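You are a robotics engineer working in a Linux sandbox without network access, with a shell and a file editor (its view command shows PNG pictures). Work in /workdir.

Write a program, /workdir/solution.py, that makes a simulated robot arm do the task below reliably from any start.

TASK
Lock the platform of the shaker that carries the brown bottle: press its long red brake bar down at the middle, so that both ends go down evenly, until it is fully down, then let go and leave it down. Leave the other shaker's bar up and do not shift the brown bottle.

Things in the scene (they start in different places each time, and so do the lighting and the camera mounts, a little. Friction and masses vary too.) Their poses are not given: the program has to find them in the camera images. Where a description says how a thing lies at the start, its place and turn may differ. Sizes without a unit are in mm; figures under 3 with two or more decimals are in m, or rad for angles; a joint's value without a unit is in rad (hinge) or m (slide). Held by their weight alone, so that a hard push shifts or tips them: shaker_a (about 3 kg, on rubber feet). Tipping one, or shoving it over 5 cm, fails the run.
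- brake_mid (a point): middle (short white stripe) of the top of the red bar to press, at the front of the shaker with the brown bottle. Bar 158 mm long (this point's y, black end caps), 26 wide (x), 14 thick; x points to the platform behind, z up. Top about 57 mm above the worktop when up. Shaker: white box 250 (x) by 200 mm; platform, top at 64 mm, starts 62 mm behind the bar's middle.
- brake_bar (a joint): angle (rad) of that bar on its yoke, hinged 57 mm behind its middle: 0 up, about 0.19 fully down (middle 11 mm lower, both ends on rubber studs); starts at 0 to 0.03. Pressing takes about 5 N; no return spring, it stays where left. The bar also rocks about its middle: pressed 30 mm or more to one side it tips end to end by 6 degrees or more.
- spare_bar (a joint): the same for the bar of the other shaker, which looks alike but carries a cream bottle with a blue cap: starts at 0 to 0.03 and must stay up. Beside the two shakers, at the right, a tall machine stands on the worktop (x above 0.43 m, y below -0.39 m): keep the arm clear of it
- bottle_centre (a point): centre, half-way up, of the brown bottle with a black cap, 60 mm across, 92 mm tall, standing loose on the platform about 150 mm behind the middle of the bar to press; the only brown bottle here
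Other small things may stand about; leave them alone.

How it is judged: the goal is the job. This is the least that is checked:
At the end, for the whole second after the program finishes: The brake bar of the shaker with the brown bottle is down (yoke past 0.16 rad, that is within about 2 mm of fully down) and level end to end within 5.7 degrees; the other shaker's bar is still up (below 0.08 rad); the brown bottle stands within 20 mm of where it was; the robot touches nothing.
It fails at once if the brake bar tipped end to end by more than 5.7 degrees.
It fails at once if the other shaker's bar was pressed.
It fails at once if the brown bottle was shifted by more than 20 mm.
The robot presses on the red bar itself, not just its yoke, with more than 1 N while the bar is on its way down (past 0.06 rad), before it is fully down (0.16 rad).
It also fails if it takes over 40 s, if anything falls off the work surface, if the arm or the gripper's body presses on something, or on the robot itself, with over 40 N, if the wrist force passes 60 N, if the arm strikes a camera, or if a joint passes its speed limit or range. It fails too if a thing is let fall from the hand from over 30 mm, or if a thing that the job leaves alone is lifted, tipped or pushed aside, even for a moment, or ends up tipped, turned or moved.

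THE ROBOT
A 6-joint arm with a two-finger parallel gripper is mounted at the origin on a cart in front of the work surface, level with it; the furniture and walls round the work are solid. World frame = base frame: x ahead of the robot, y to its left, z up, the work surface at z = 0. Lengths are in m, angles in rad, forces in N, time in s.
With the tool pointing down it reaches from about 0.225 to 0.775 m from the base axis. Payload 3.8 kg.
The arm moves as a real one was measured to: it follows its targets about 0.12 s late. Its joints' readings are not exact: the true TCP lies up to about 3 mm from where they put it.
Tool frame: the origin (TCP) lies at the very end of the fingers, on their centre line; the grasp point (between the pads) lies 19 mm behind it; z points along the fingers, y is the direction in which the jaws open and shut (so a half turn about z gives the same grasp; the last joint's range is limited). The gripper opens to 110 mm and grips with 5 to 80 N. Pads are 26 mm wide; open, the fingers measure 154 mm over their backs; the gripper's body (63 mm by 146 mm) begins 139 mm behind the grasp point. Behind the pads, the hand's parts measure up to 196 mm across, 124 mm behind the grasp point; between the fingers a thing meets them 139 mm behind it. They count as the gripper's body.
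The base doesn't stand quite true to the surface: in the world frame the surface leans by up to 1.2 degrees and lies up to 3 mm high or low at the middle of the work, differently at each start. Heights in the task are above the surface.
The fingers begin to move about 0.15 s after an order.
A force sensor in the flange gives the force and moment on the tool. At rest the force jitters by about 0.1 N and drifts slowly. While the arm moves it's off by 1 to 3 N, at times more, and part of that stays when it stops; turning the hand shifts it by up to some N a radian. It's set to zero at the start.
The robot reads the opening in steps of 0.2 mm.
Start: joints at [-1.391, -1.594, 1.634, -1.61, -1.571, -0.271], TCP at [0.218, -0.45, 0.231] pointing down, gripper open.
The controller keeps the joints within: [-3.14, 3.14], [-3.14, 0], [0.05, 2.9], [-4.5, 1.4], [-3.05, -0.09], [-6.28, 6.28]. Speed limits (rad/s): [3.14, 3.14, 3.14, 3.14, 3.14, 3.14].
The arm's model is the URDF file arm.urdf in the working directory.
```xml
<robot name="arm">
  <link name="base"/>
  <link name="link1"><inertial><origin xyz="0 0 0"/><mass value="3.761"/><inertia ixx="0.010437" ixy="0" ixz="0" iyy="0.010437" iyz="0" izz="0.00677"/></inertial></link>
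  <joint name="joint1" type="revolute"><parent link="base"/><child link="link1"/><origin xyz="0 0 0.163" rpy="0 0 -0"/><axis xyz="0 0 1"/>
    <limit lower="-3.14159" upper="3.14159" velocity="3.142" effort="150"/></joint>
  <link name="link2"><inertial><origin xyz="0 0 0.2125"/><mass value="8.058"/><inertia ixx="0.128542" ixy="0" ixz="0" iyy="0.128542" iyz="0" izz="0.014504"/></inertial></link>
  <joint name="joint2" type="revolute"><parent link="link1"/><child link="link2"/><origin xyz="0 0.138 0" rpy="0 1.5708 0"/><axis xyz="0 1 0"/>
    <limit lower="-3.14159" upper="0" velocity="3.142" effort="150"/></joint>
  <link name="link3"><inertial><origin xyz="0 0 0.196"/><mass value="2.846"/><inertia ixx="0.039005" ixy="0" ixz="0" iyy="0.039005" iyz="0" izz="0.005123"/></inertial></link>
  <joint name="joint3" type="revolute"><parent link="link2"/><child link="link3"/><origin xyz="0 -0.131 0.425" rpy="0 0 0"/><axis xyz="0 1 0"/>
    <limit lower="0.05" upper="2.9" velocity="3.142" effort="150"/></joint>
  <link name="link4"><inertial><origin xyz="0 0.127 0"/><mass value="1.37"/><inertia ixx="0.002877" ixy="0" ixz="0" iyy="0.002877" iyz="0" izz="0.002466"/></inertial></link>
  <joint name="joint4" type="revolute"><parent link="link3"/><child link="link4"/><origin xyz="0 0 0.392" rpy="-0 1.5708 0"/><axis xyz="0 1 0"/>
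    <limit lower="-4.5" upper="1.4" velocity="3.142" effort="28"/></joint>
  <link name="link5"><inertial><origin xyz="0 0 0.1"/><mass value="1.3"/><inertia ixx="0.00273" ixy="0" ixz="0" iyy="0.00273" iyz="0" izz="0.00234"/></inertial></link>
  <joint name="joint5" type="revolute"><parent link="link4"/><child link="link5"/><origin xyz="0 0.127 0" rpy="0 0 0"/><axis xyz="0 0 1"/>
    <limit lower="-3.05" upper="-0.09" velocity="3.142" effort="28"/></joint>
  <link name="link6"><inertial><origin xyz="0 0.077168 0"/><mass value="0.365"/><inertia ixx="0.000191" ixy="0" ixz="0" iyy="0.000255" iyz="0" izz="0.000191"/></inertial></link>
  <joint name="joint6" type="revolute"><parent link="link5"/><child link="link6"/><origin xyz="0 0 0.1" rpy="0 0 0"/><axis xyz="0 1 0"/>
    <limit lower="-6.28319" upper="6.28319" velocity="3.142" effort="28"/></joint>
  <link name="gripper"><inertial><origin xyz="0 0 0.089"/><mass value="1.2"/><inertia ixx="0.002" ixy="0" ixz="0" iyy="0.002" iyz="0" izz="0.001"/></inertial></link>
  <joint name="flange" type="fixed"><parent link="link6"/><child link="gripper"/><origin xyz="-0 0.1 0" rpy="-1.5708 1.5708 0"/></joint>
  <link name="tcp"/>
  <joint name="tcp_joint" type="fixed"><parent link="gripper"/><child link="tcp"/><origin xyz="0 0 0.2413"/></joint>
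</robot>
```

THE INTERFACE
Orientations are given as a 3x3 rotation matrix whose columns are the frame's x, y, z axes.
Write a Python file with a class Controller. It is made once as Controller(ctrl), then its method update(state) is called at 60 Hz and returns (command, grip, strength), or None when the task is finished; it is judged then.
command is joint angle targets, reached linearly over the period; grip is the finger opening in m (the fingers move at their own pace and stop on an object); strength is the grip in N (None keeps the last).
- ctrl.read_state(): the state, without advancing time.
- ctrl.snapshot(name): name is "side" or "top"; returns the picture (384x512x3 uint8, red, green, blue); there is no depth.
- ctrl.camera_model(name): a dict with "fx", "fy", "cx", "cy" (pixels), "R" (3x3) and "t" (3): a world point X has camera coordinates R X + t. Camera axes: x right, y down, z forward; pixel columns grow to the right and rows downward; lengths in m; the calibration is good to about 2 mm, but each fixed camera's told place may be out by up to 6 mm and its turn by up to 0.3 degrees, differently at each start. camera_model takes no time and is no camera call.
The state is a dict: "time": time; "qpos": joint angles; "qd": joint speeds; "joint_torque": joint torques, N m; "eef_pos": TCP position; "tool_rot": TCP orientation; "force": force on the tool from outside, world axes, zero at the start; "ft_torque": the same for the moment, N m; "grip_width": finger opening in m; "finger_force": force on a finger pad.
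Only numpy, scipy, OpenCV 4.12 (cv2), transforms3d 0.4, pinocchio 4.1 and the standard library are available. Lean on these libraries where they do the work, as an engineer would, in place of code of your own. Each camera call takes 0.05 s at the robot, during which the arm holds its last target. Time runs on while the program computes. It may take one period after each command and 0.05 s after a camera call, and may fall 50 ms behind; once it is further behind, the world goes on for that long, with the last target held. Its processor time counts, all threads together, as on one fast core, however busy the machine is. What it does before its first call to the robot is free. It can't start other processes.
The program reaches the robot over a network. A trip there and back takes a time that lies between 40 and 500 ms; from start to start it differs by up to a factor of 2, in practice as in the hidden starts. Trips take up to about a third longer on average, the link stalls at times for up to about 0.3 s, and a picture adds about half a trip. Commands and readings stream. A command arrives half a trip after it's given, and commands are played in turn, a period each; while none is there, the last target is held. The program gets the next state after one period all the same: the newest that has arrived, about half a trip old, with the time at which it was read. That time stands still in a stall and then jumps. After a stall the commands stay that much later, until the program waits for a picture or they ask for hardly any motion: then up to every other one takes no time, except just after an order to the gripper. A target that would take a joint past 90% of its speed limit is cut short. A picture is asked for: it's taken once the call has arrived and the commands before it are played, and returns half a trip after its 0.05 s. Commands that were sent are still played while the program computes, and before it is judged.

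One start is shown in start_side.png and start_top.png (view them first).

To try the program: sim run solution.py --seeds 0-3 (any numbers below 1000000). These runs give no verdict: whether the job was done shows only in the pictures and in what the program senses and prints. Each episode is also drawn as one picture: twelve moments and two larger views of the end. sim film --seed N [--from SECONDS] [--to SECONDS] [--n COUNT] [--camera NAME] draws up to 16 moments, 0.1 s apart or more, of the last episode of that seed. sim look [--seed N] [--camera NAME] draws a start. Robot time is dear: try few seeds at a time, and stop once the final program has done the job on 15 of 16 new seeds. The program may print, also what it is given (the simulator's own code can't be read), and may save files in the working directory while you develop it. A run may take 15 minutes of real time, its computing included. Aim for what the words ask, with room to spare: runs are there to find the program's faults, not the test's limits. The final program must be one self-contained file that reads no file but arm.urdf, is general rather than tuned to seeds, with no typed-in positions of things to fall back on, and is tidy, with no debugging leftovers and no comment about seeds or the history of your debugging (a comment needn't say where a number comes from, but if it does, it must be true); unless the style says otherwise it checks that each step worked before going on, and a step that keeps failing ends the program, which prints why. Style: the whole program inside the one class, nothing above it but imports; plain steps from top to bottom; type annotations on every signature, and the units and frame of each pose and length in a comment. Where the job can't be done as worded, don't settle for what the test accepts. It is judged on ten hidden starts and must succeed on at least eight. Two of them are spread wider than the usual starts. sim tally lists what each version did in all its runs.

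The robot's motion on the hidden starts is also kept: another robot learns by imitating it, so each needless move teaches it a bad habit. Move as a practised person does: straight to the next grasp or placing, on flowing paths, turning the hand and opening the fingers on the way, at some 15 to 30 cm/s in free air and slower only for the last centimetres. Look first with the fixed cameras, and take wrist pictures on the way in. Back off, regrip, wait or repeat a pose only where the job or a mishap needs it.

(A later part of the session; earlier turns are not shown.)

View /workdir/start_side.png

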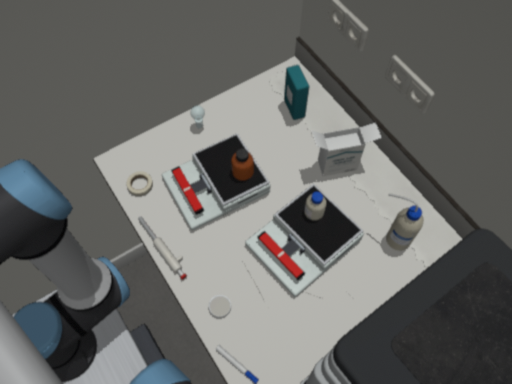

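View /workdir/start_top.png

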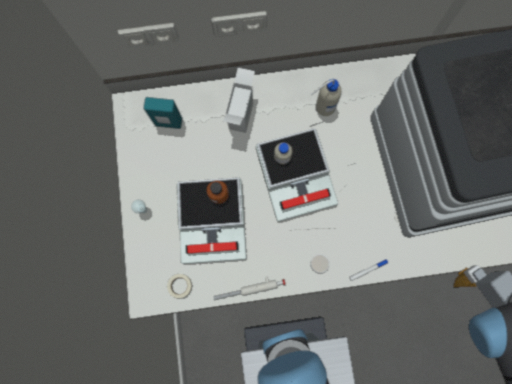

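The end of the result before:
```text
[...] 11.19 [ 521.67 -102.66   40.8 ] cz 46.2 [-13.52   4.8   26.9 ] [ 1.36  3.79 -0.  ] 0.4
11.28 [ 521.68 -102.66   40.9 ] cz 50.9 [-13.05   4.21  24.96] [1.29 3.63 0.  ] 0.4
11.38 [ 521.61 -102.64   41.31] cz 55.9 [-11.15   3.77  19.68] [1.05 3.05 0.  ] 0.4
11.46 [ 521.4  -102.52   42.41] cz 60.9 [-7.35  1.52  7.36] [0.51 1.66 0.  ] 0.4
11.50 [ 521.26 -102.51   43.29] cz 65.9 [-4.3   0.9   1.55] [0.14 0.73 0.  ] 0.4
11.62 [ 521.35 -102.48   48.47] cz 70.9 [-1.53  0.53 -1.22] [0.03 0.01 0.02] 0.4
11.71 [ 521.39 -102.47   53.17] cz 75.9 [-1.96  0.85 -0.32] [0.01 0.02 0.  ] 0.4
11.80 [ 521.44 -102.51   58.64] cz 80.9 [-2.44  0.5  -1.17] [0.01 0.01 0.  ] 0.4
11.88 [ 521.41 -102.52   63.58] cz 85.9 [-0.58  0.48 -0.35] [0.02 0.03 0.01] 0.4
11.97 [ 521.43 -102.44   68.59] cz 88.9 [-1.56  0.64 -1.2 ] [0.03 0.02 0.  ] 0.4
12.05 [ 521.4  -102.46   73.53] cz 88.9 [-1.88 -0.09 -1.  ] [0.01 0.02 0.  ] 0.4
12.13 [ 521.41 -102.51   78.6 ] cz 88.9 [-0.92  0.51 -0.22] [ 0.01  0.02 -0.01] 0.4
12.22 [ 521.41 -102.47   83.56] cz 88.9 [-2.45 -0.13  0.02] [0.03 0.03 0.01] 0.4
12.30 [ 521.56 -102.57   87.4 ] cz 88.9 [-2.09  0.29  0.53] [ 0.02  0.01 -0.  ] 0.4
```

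```bash
cd /workdir; sim film --seed 3 --from 9 --to 10.8 --n 2 --camera side; sim film --seed 3 --from 9 --to 10.8 --n 2 --camera xx
```

View /workdir/pics/film_6_3.png

```text
picture: /workdir/pics/part_0_3.png
refused: cameras: side, top
```

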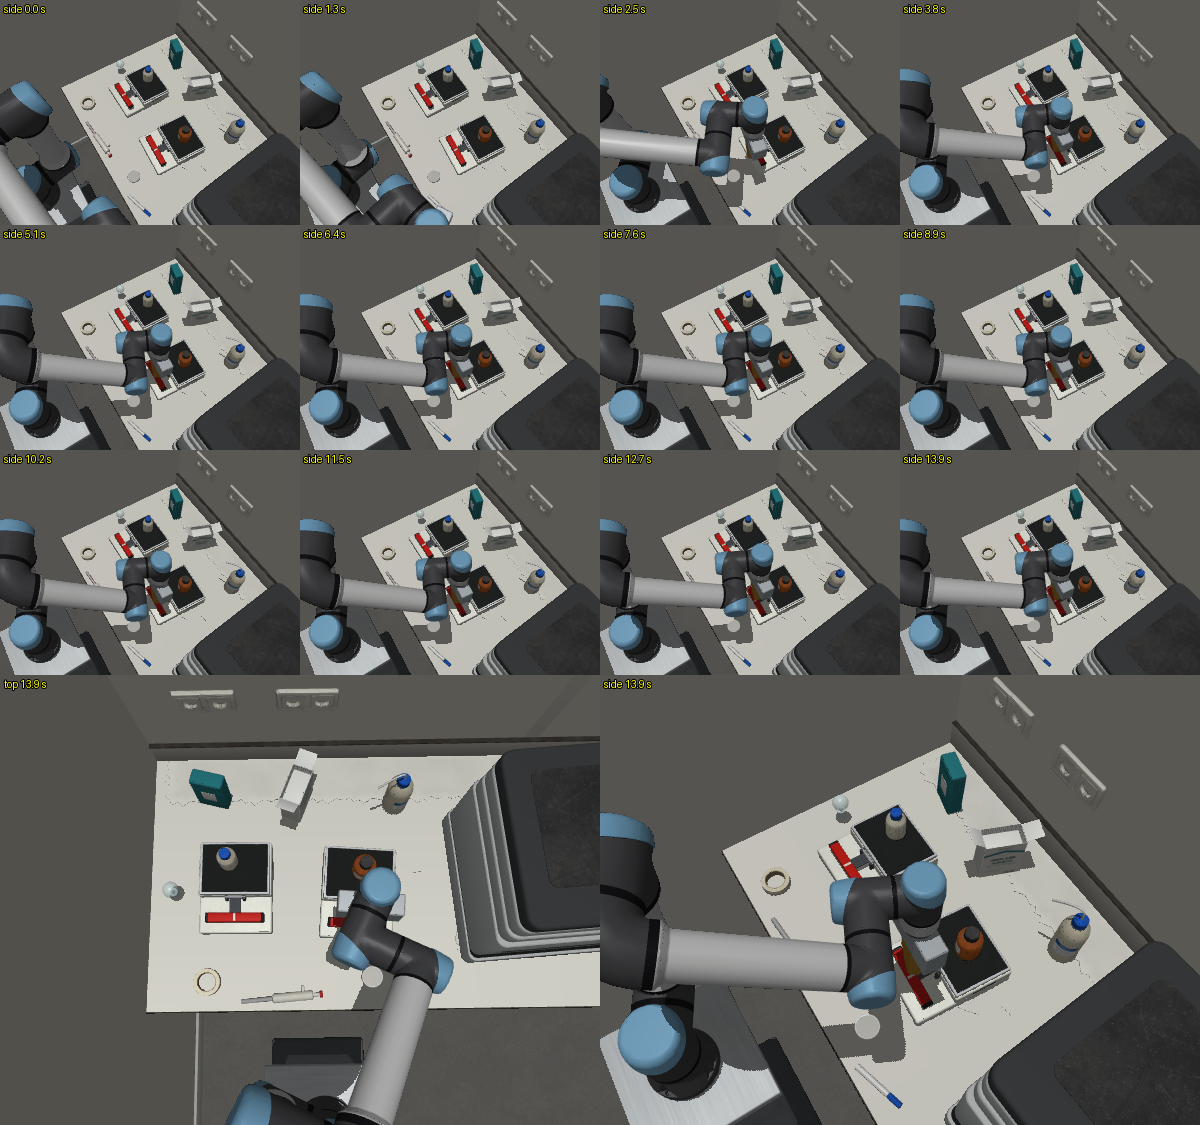

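View /workdir/pics/part_0_3.png

```bash
cd /workdir; for s in 10 11 12 13 14 15 16 17 18 19 20 21; do sim look --seed $s --camera top; done >/dev/null; python3 - <<'E'
import cv2,numpy as np
ims=[cv2.imread('pics/look_%d.png'%i) for i in range(3,15)]
cv2.imwrite('dev/m.png',np.vstack([np.hstack(ims[i:i+3]) for i in range(0,12,3)]))
E
```

View /workdir/dev/m.png

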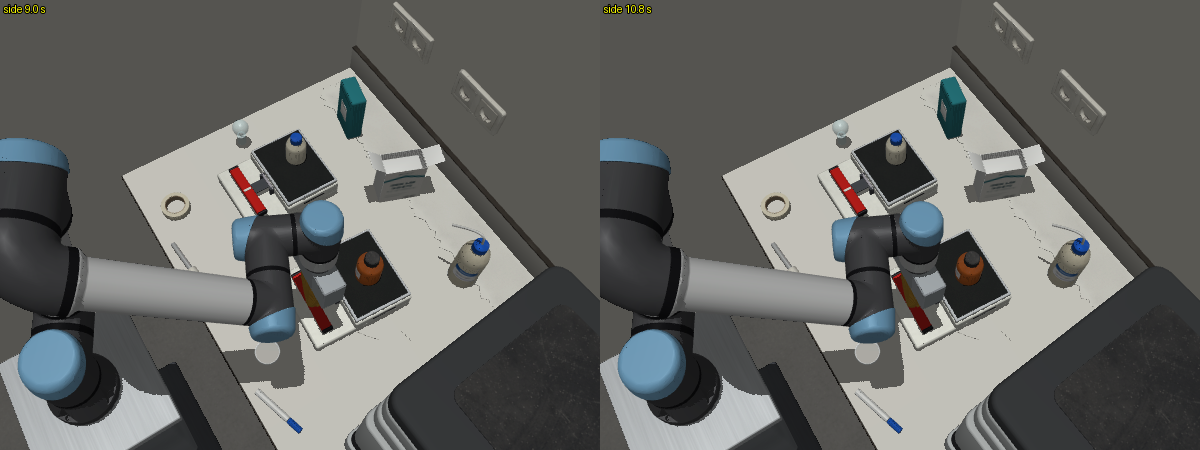

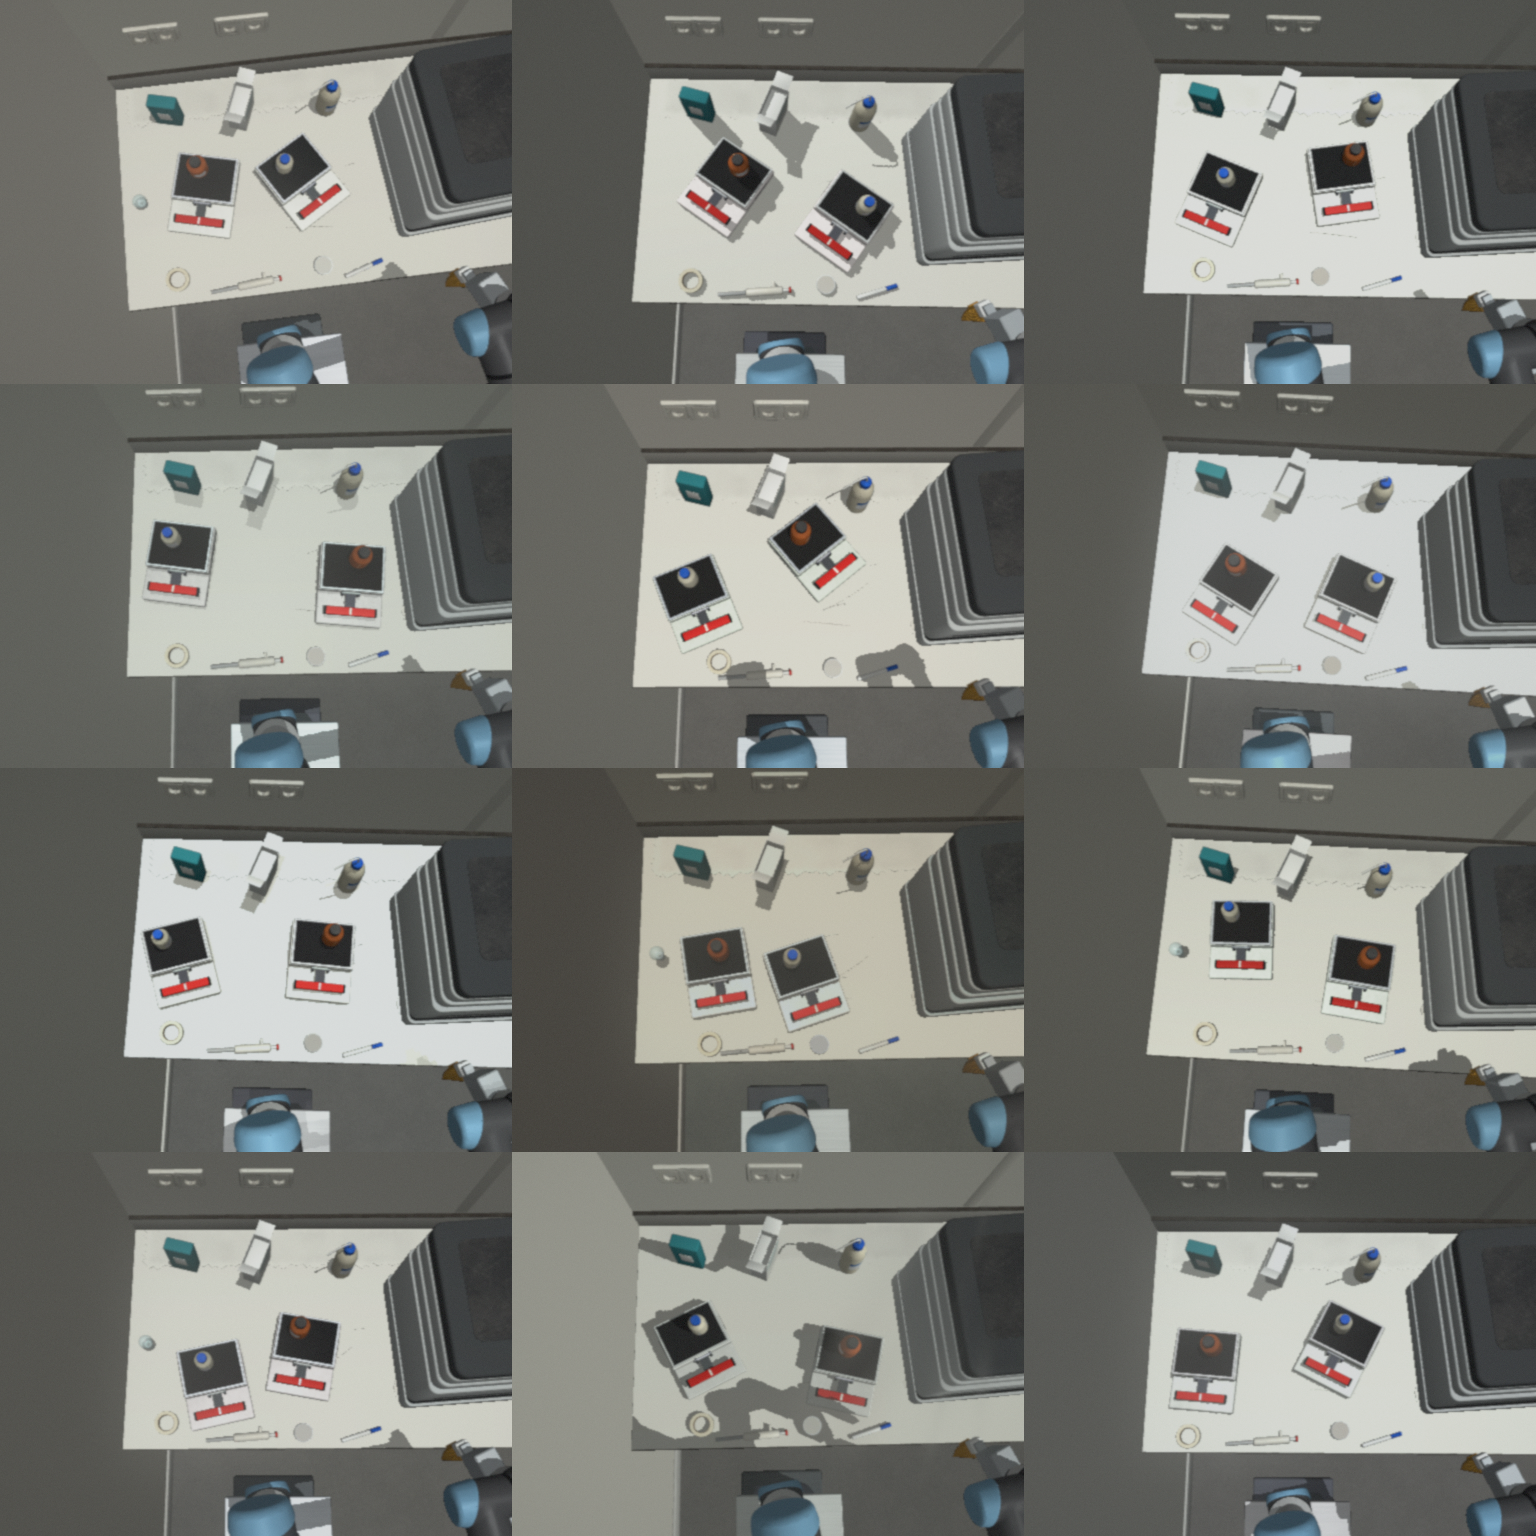

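```bash
cd /workdir; for s in 10 11 12 13 14 15 16 17 18 19 20 21; do sim look --seed $s --camera side; done >/dev/null; for s in $(seq 22 45); do sim look --seed $s --camera top; sim look --seed $s --camera side; done | tail -1
cat > dev/col.py <<'E'
import cv2,numpy as np
tiles=[]
for i in range(3,75):
    p=cv2.imread('pics/look_%d.png'%i)[:,:,::-1].astype(np.float32)
    g=p.sum(2); white=np.median(p[g>np.percentile(g,85)],axis=0)
    q=p/white
    ex=q[...,0]-q[...,1]
    n,l,st,c=cv2.connectedComponentsWithStats((ex>0.06).astype(np.uint8))
    s=''
    for k in range(1,n):
        if st[k,4]>60:
            m=l==k; v=q[m]; r=(v[:,1]-v[:,2])/(v[:,0]-v[:,2])
            s+=' [%d e%.2f h%.2f]'%(st[k,4],np.median(ex[m]),np.median(r))
    print(i,white,s)
E
python3 dev/col.py
```

```text
picture: /workdir/pics/look_74.png
3 [208. 207. 196.]  [262 e0.18 h0.27] [448 e0.52 h-0.01] [453 e0.48 h-0.01] [170 e0.09 h0.61]
4 [209. 210. 201.]  [314 e0.17 h0.33] [493 e0.52 h0.01] [520 e0.52 h0.01] [247 e0.12 h0.61]
5 [218. 219. 215.]  [319 e0.16 h0.36] [455 e0.57 h0.02] [455 e0.57 h0.01] [176 e0.09 h0.63]
6 [203. 207. 197.]  [326 e0.15 h0.28] [486 e0.55 h0.00] [501 e0.56 h0.00] [169 e0.08 h0.57]
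7 [213. 213. 201.]  [358 e0.20 h0.33] [474 e0.63 h0.01] [503 e0.66 h0.01] [205 e0.09 h0.61]
8 [211. 214. 212.]  [285 e0.16 h0.28] [496 e0.53 h0.03] [512 e0.50 h0.03] [152 e0.08 h0.55]
9 [216. 220. 219.]  [332 e0.17 h0.35] [478 e0.64 h0.03] [476 e0.63 h0.03] [169 e0.08 h0.62]
10 [194. 191. 174.]  [303 e0.14 h0.25] [490 e0.54 h-0.01] [494 e0.53 h-0.01] [164 e0.08 h0.54]
11 [207. 208. 196.]  [350 e0.19 h0.33] [438 e0.54 h0.01] [458 e0.55 h0.01] [177 e0.08 h0.61]
12 [207. 207. 198.]  [277 e0.18 h0.32] [470 e0.53 h0.00] [480 e0.48 h-0.00] [161 e0.08 h0.62]
13 [183. 185. 174.]  [259 e0.11 h0.25] [502 e0.58 h0.01] [474 e0.41 h-0.01] [196 e0.10 h0.59]
14 [212. 214. 207.]  [261 e0.13 h0.27] [474 e0.51 h0.01] [469 e0.47 h0.00] [157 e0.09 h0.62]
15 [174. 170. 157.]  [402 e0.17 h0.26] [492 e0.45 h0.00] [707 e0.44 h-0.00]
16 [190. 188. 180.]  [468 e0.42 h0.01] [374 e0.13 h0.26] [679 e0.44 h0.00]
17 [196. 196. 188.]  [461 e0.59 h0.01] [518 e0.17 h0.34] [671 e0.61 h0.01]
18 [188. 187. 180.]  [472 e0.64 h0.01] [549 e0.21 h0.34] [751 e0.70 h0.01]
19 [164. 159. 149.]  [538 e0.69 h0.01] [477 e0.24 h0.34] [676 e0.70 h0.01]
20 [169. 169. 168.]  [460 e0.22 h0.35] [469 e0.70 h0.02] [663 e0.72 h0.03]
21 [172. 172. 169.]  [520 e0.63 h0.02] [513 e0.19 h0.34] [683 e0.70 h0.03]
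22 [183. 171. 155.]  [485 e0.19 h0.34] [523 e0.63 h0.00] [661 e0.65 h0.00]
23 [184. 180. 170.]  [483 e0.58 h0.01] [524 e0.20 h0.33] [648 e0.62 h0.02]
24 [161. 160. 151.]  [583 e0.61 h0.01] [507 e0.22 h0.34] [657 e0.62 h0.01]
25 [177. 176. 168.]  [544 e0.60 h0.01] [536 e0.30 h0.34] [691 e0.61 h0.01]
26 [195. 196. 187.]  [488 e0.19 h0.34] [498 e0.61 h0.01] [648 e0.64 h0.01]
27 [215. 218. 219.]  [312 e0.21 h0.34] [471 e0.62 h0.03] [484 e0.62 h0.03] [186 e0.10 h0.60]
28 [171. 171. 171.]  [503 e0.56 h0.02] [473 e0.17 h0.27] [689 e0.57 h0.02]
29 [189. 188. 174.]  [474 e0.54 h-0.00] [360 e0.18 h0.32] [510 e0.52 h-0.01] [230 e0.15 h0.60]
30 [190. 182. 164.]  [507 e0.19 h0.34] [540 e0.55 h0.01] [627 e0.59 h0.00]
31 [205. 207. 206.]  [355 e0.17 h0.34] [491 e0.53 h0.02] [505 e0.63 h0.03] [182 e0.09 h0.62]
32 [177. 178. 177.]  [495 e0.70 h0.03] [503 e0.18 h0.34] [736 e0.68 h0.03]
33 [222. 223. 216.]  [312 e0.14 h0.29] [487 e0.52 h0.01] [497 e0.46 h0.01] [171 e0.08 h0.56]
34 [175. 172. 162.]  [461 e0.15 h0.28] [507 e0.56 h0.00] [724 e0.52 h0.01]
35 [211. 214. 209.]  [318 e0.16 h0.31] [462 e0.56 h0.02] [459 e0.57 h0.02] [157 e0.08 h0.59]
36 [185. 186. 179.]  [478 e0.19 h0.34] [538 e0.65 h0.02] [640 e0.71 h0.01]
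37 [201. 203. 192.]  [325 e0.16 h0.33] [462 e0.61 h0.01] [469 e0.61 h0.01] [150 e0.08 h0.62]
38 [184. 183. 176.]  [506 e0.63 h0.01] [521 e0.19 h0.34] [717 e0.67 h0.01]
39 [214. 217. 214.]  [331 e0.17 h0.34] [467 e0.63 h0.02] [480 e0.63 h0.02] [187 e0.08 h0.63]
40 [180. 183. 180.]  [430 e0.18 h0.34] [505 e0.68 h0.01] [726 e0.66 h0.02]
41 [211. 210. 197.]  [346 e0.19 h0.33] [473 e0.64 h0.00] [487 e0.65 h0.00] [198 e0.09 h0.62]
42 [178. 176. 165.]  [472 e0.17 h0.27] [540 e0.56 h0.00] [753 e0.60 h0.00]
43 [190. 193. 187.]  [311 e0.16 h0.29] [476 e0.56 h0.01] [495 e0.52 h0.00] [195 e0.09 h0.61]
44 [164. 164. 160.]  [483 e0.25 h0.34] [493 e0.63 h0.01] [608 e0.65 h0.02]
45 [217. 223. 217.]  [335 e0.15 h0.34] [467 e0.58 h0.02] [479 e0.57 h0.02] [160 e0.08 h0.61]
46 [202. 199. 186.]  [498 e0.66 h0.00] [476 e0.16 h0.33] [732 e0.65 h0.00]
47 [195. 199. 198.]  [306 e0.20 h0.35] [482 e0.64 h0.02] [487 e0.63 h0.02] [165 e0.08 h0.64]
48 [167. 168. 164.]  [494 e0.60 h0.01] [618 e0.64 h0.01] [418 e0.20 h0.30]
49 [210. 211. 208.]  [340 e0.17 h0.36] [474 e0.59 h0.02] [486 e0.61 h0.02] [174 e0.08 h0.64]
50 [161. 161. 158.]  [511 e0.48 h0.01] [482 e0.19 h0.30] [602 e0.50 h0.00]
51 [207. 212. 205.]  [290 e0.14 h0.25] [494 e0.51 h0.01] [506 e0.51 h0.01] [127 e0.07 h0.51]
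52 [162. 162. 153.]  [376 e0.14 h0.25] [547 e0.54 h0.00] [727 e0.57 h-0.00]
53 [210. 216. 211.]  [294 e0.14 h0.29] [461 e0.44 h0.01] [453 e0.43 h0.01] [160 e0.08 h0.57]
54 [203. 198. 185.]  [552 e0.59 h0.00] [528 e0.18 h0.34] [682 e0.62 h0.00]
55 [210. 215. 214.]  [287 e0.17 h0.30] [477 e0.58 h0.02] [483 e0.56 h0.02] [203 e0.09 h0.58]
56 [170. 172. 167.]  [418 e0.17 h0.30] [479 e0.64 h0.01] [690 e0.60 h0.01]
57 [203. 206. 202.]  [328 e0.18 h0.35] [484 e0.65 h0.03] [492 e0.62 h0.03] [213 e0.11 h0.62]
58 [184. 181. 179.]  [522 e0.60 h0.02] [502 e0.14 h0.28] [691 e0.59 h0.02]
59 [199. 203. 203.]  [299 e0.16 h0.29] [493 e0.53 h0.02] [496 e0.52 h0.02] [209 e0.10 h0.57]
60 [208. 206. 205.]  [433 e0.17 h0.34] [548 e0.63 h0.03] [750 e0.64 h0.03]
61 [214. 217. 219.]  [338 e0.20 h0.35] [478 e0.63 h0.03] [480 e0.64 h0.03] [185 e0.10 h0.61]
62 [174. 175. 170.]  [494 e0.53 h0.01] [478 e0.16 h0.28] [697 e0.58 h0.01]
63 [216. 219. 214.]  [293 e0.15 h0.30] [484 e0.54 h0.02] [503 e0.54 h0.02] [174 e0.08 h0.61]
64 [194. 193. 187.]  [479 e0.67 h0.01] [644 e0.70 h0.01] [466 e0.19 h0.33]
65 [207. 207. 197.]  [291 e0.14 h0.27] [458 e0.51 h-0.00] [481 e0.57 h0.00] [146 e0.07 h0.56]
66 [164. 162. 155.]  [473 e0.14 h0.29] [523 e0.59 h0.01] [680 e0.47 h0.00]
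67 [205. 209. 209.]  [264 e0.14 h0.28] [480 e0.50 h0.03] [492 e0.50 h0.03] [61 e0.06 h0.56]
68 [189. 190. 184.]  [423 e0.18 h0.34] [547 e0.68 h0.02] [698 e0.64 h0.02]
69 [213. 217. 208.]  [348 e0.20 h0.32] [479 e0.63 h0.01] [476 e0.64 h0.02] [195 e0.09 h0.58]
70 [190. 190. 174.]  [509 e0.22 h0.32] [616 e0.65 h-0.00] [734 e0.68 h-0.00]
71 [207. 206. 194.]  [351 e0.18 h0.33] [482 e0.55 h0.01] [488 e0.52 h0.01] [216 e0.09 h0.61]
72 [165. 163. 153.]  [443 e0.15 h0.26] [504 e0.44 h0.01] [730 e0.44 h0.01]
73 [195. 197. 185.]  [327 e0.17 h0.33] [489 e0.54 h-0.00] [493 e0.54 h-0.00] [224 e0.12 h0.61]
74 [187. 181. 172.]  [420 e0.19 h0.34] [568 e0.55 h0.01] [714 e0.56 h0.01]
```

```bash
cd /workdir; python3 - <<'E'
import pickle,glob,cv2,numpy as np
d=pickle.load(open(sorted(glob.glob('dev/p_*.pkl'))[0],'rb'))
out=[]
for n in('top','side'):
    m=d[n+'_m']; im=cv2.resize((255*(d[n][:,:,::-1]/255)**0.6).astype(np.uint8),None,fx=2,fy=2)
    for z,c in((0,(0,0,255)),(0.2,(0,255,0)),(0.3,(255,0,0)),(0.4,(0,255,255))):
        P=np.array([[0.43,-0.7,z],[0.43,-0.39,z],[0.9,-0.39,z]])@m['R'].T+m['t']
        uv=np.c_[m['fx']*P[:,0]/P[:,2]+m['cx'],m['fy']*P[:,1]/P[:,2]+m['cy']]*2
        cv2.polylines(im,[uv.astype(np.int32)],False,c,1)
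    out.append(im)
cv2.imwrite('dev/m.png',np.vstack(out))
E
```

View /workdir/dev/m.png

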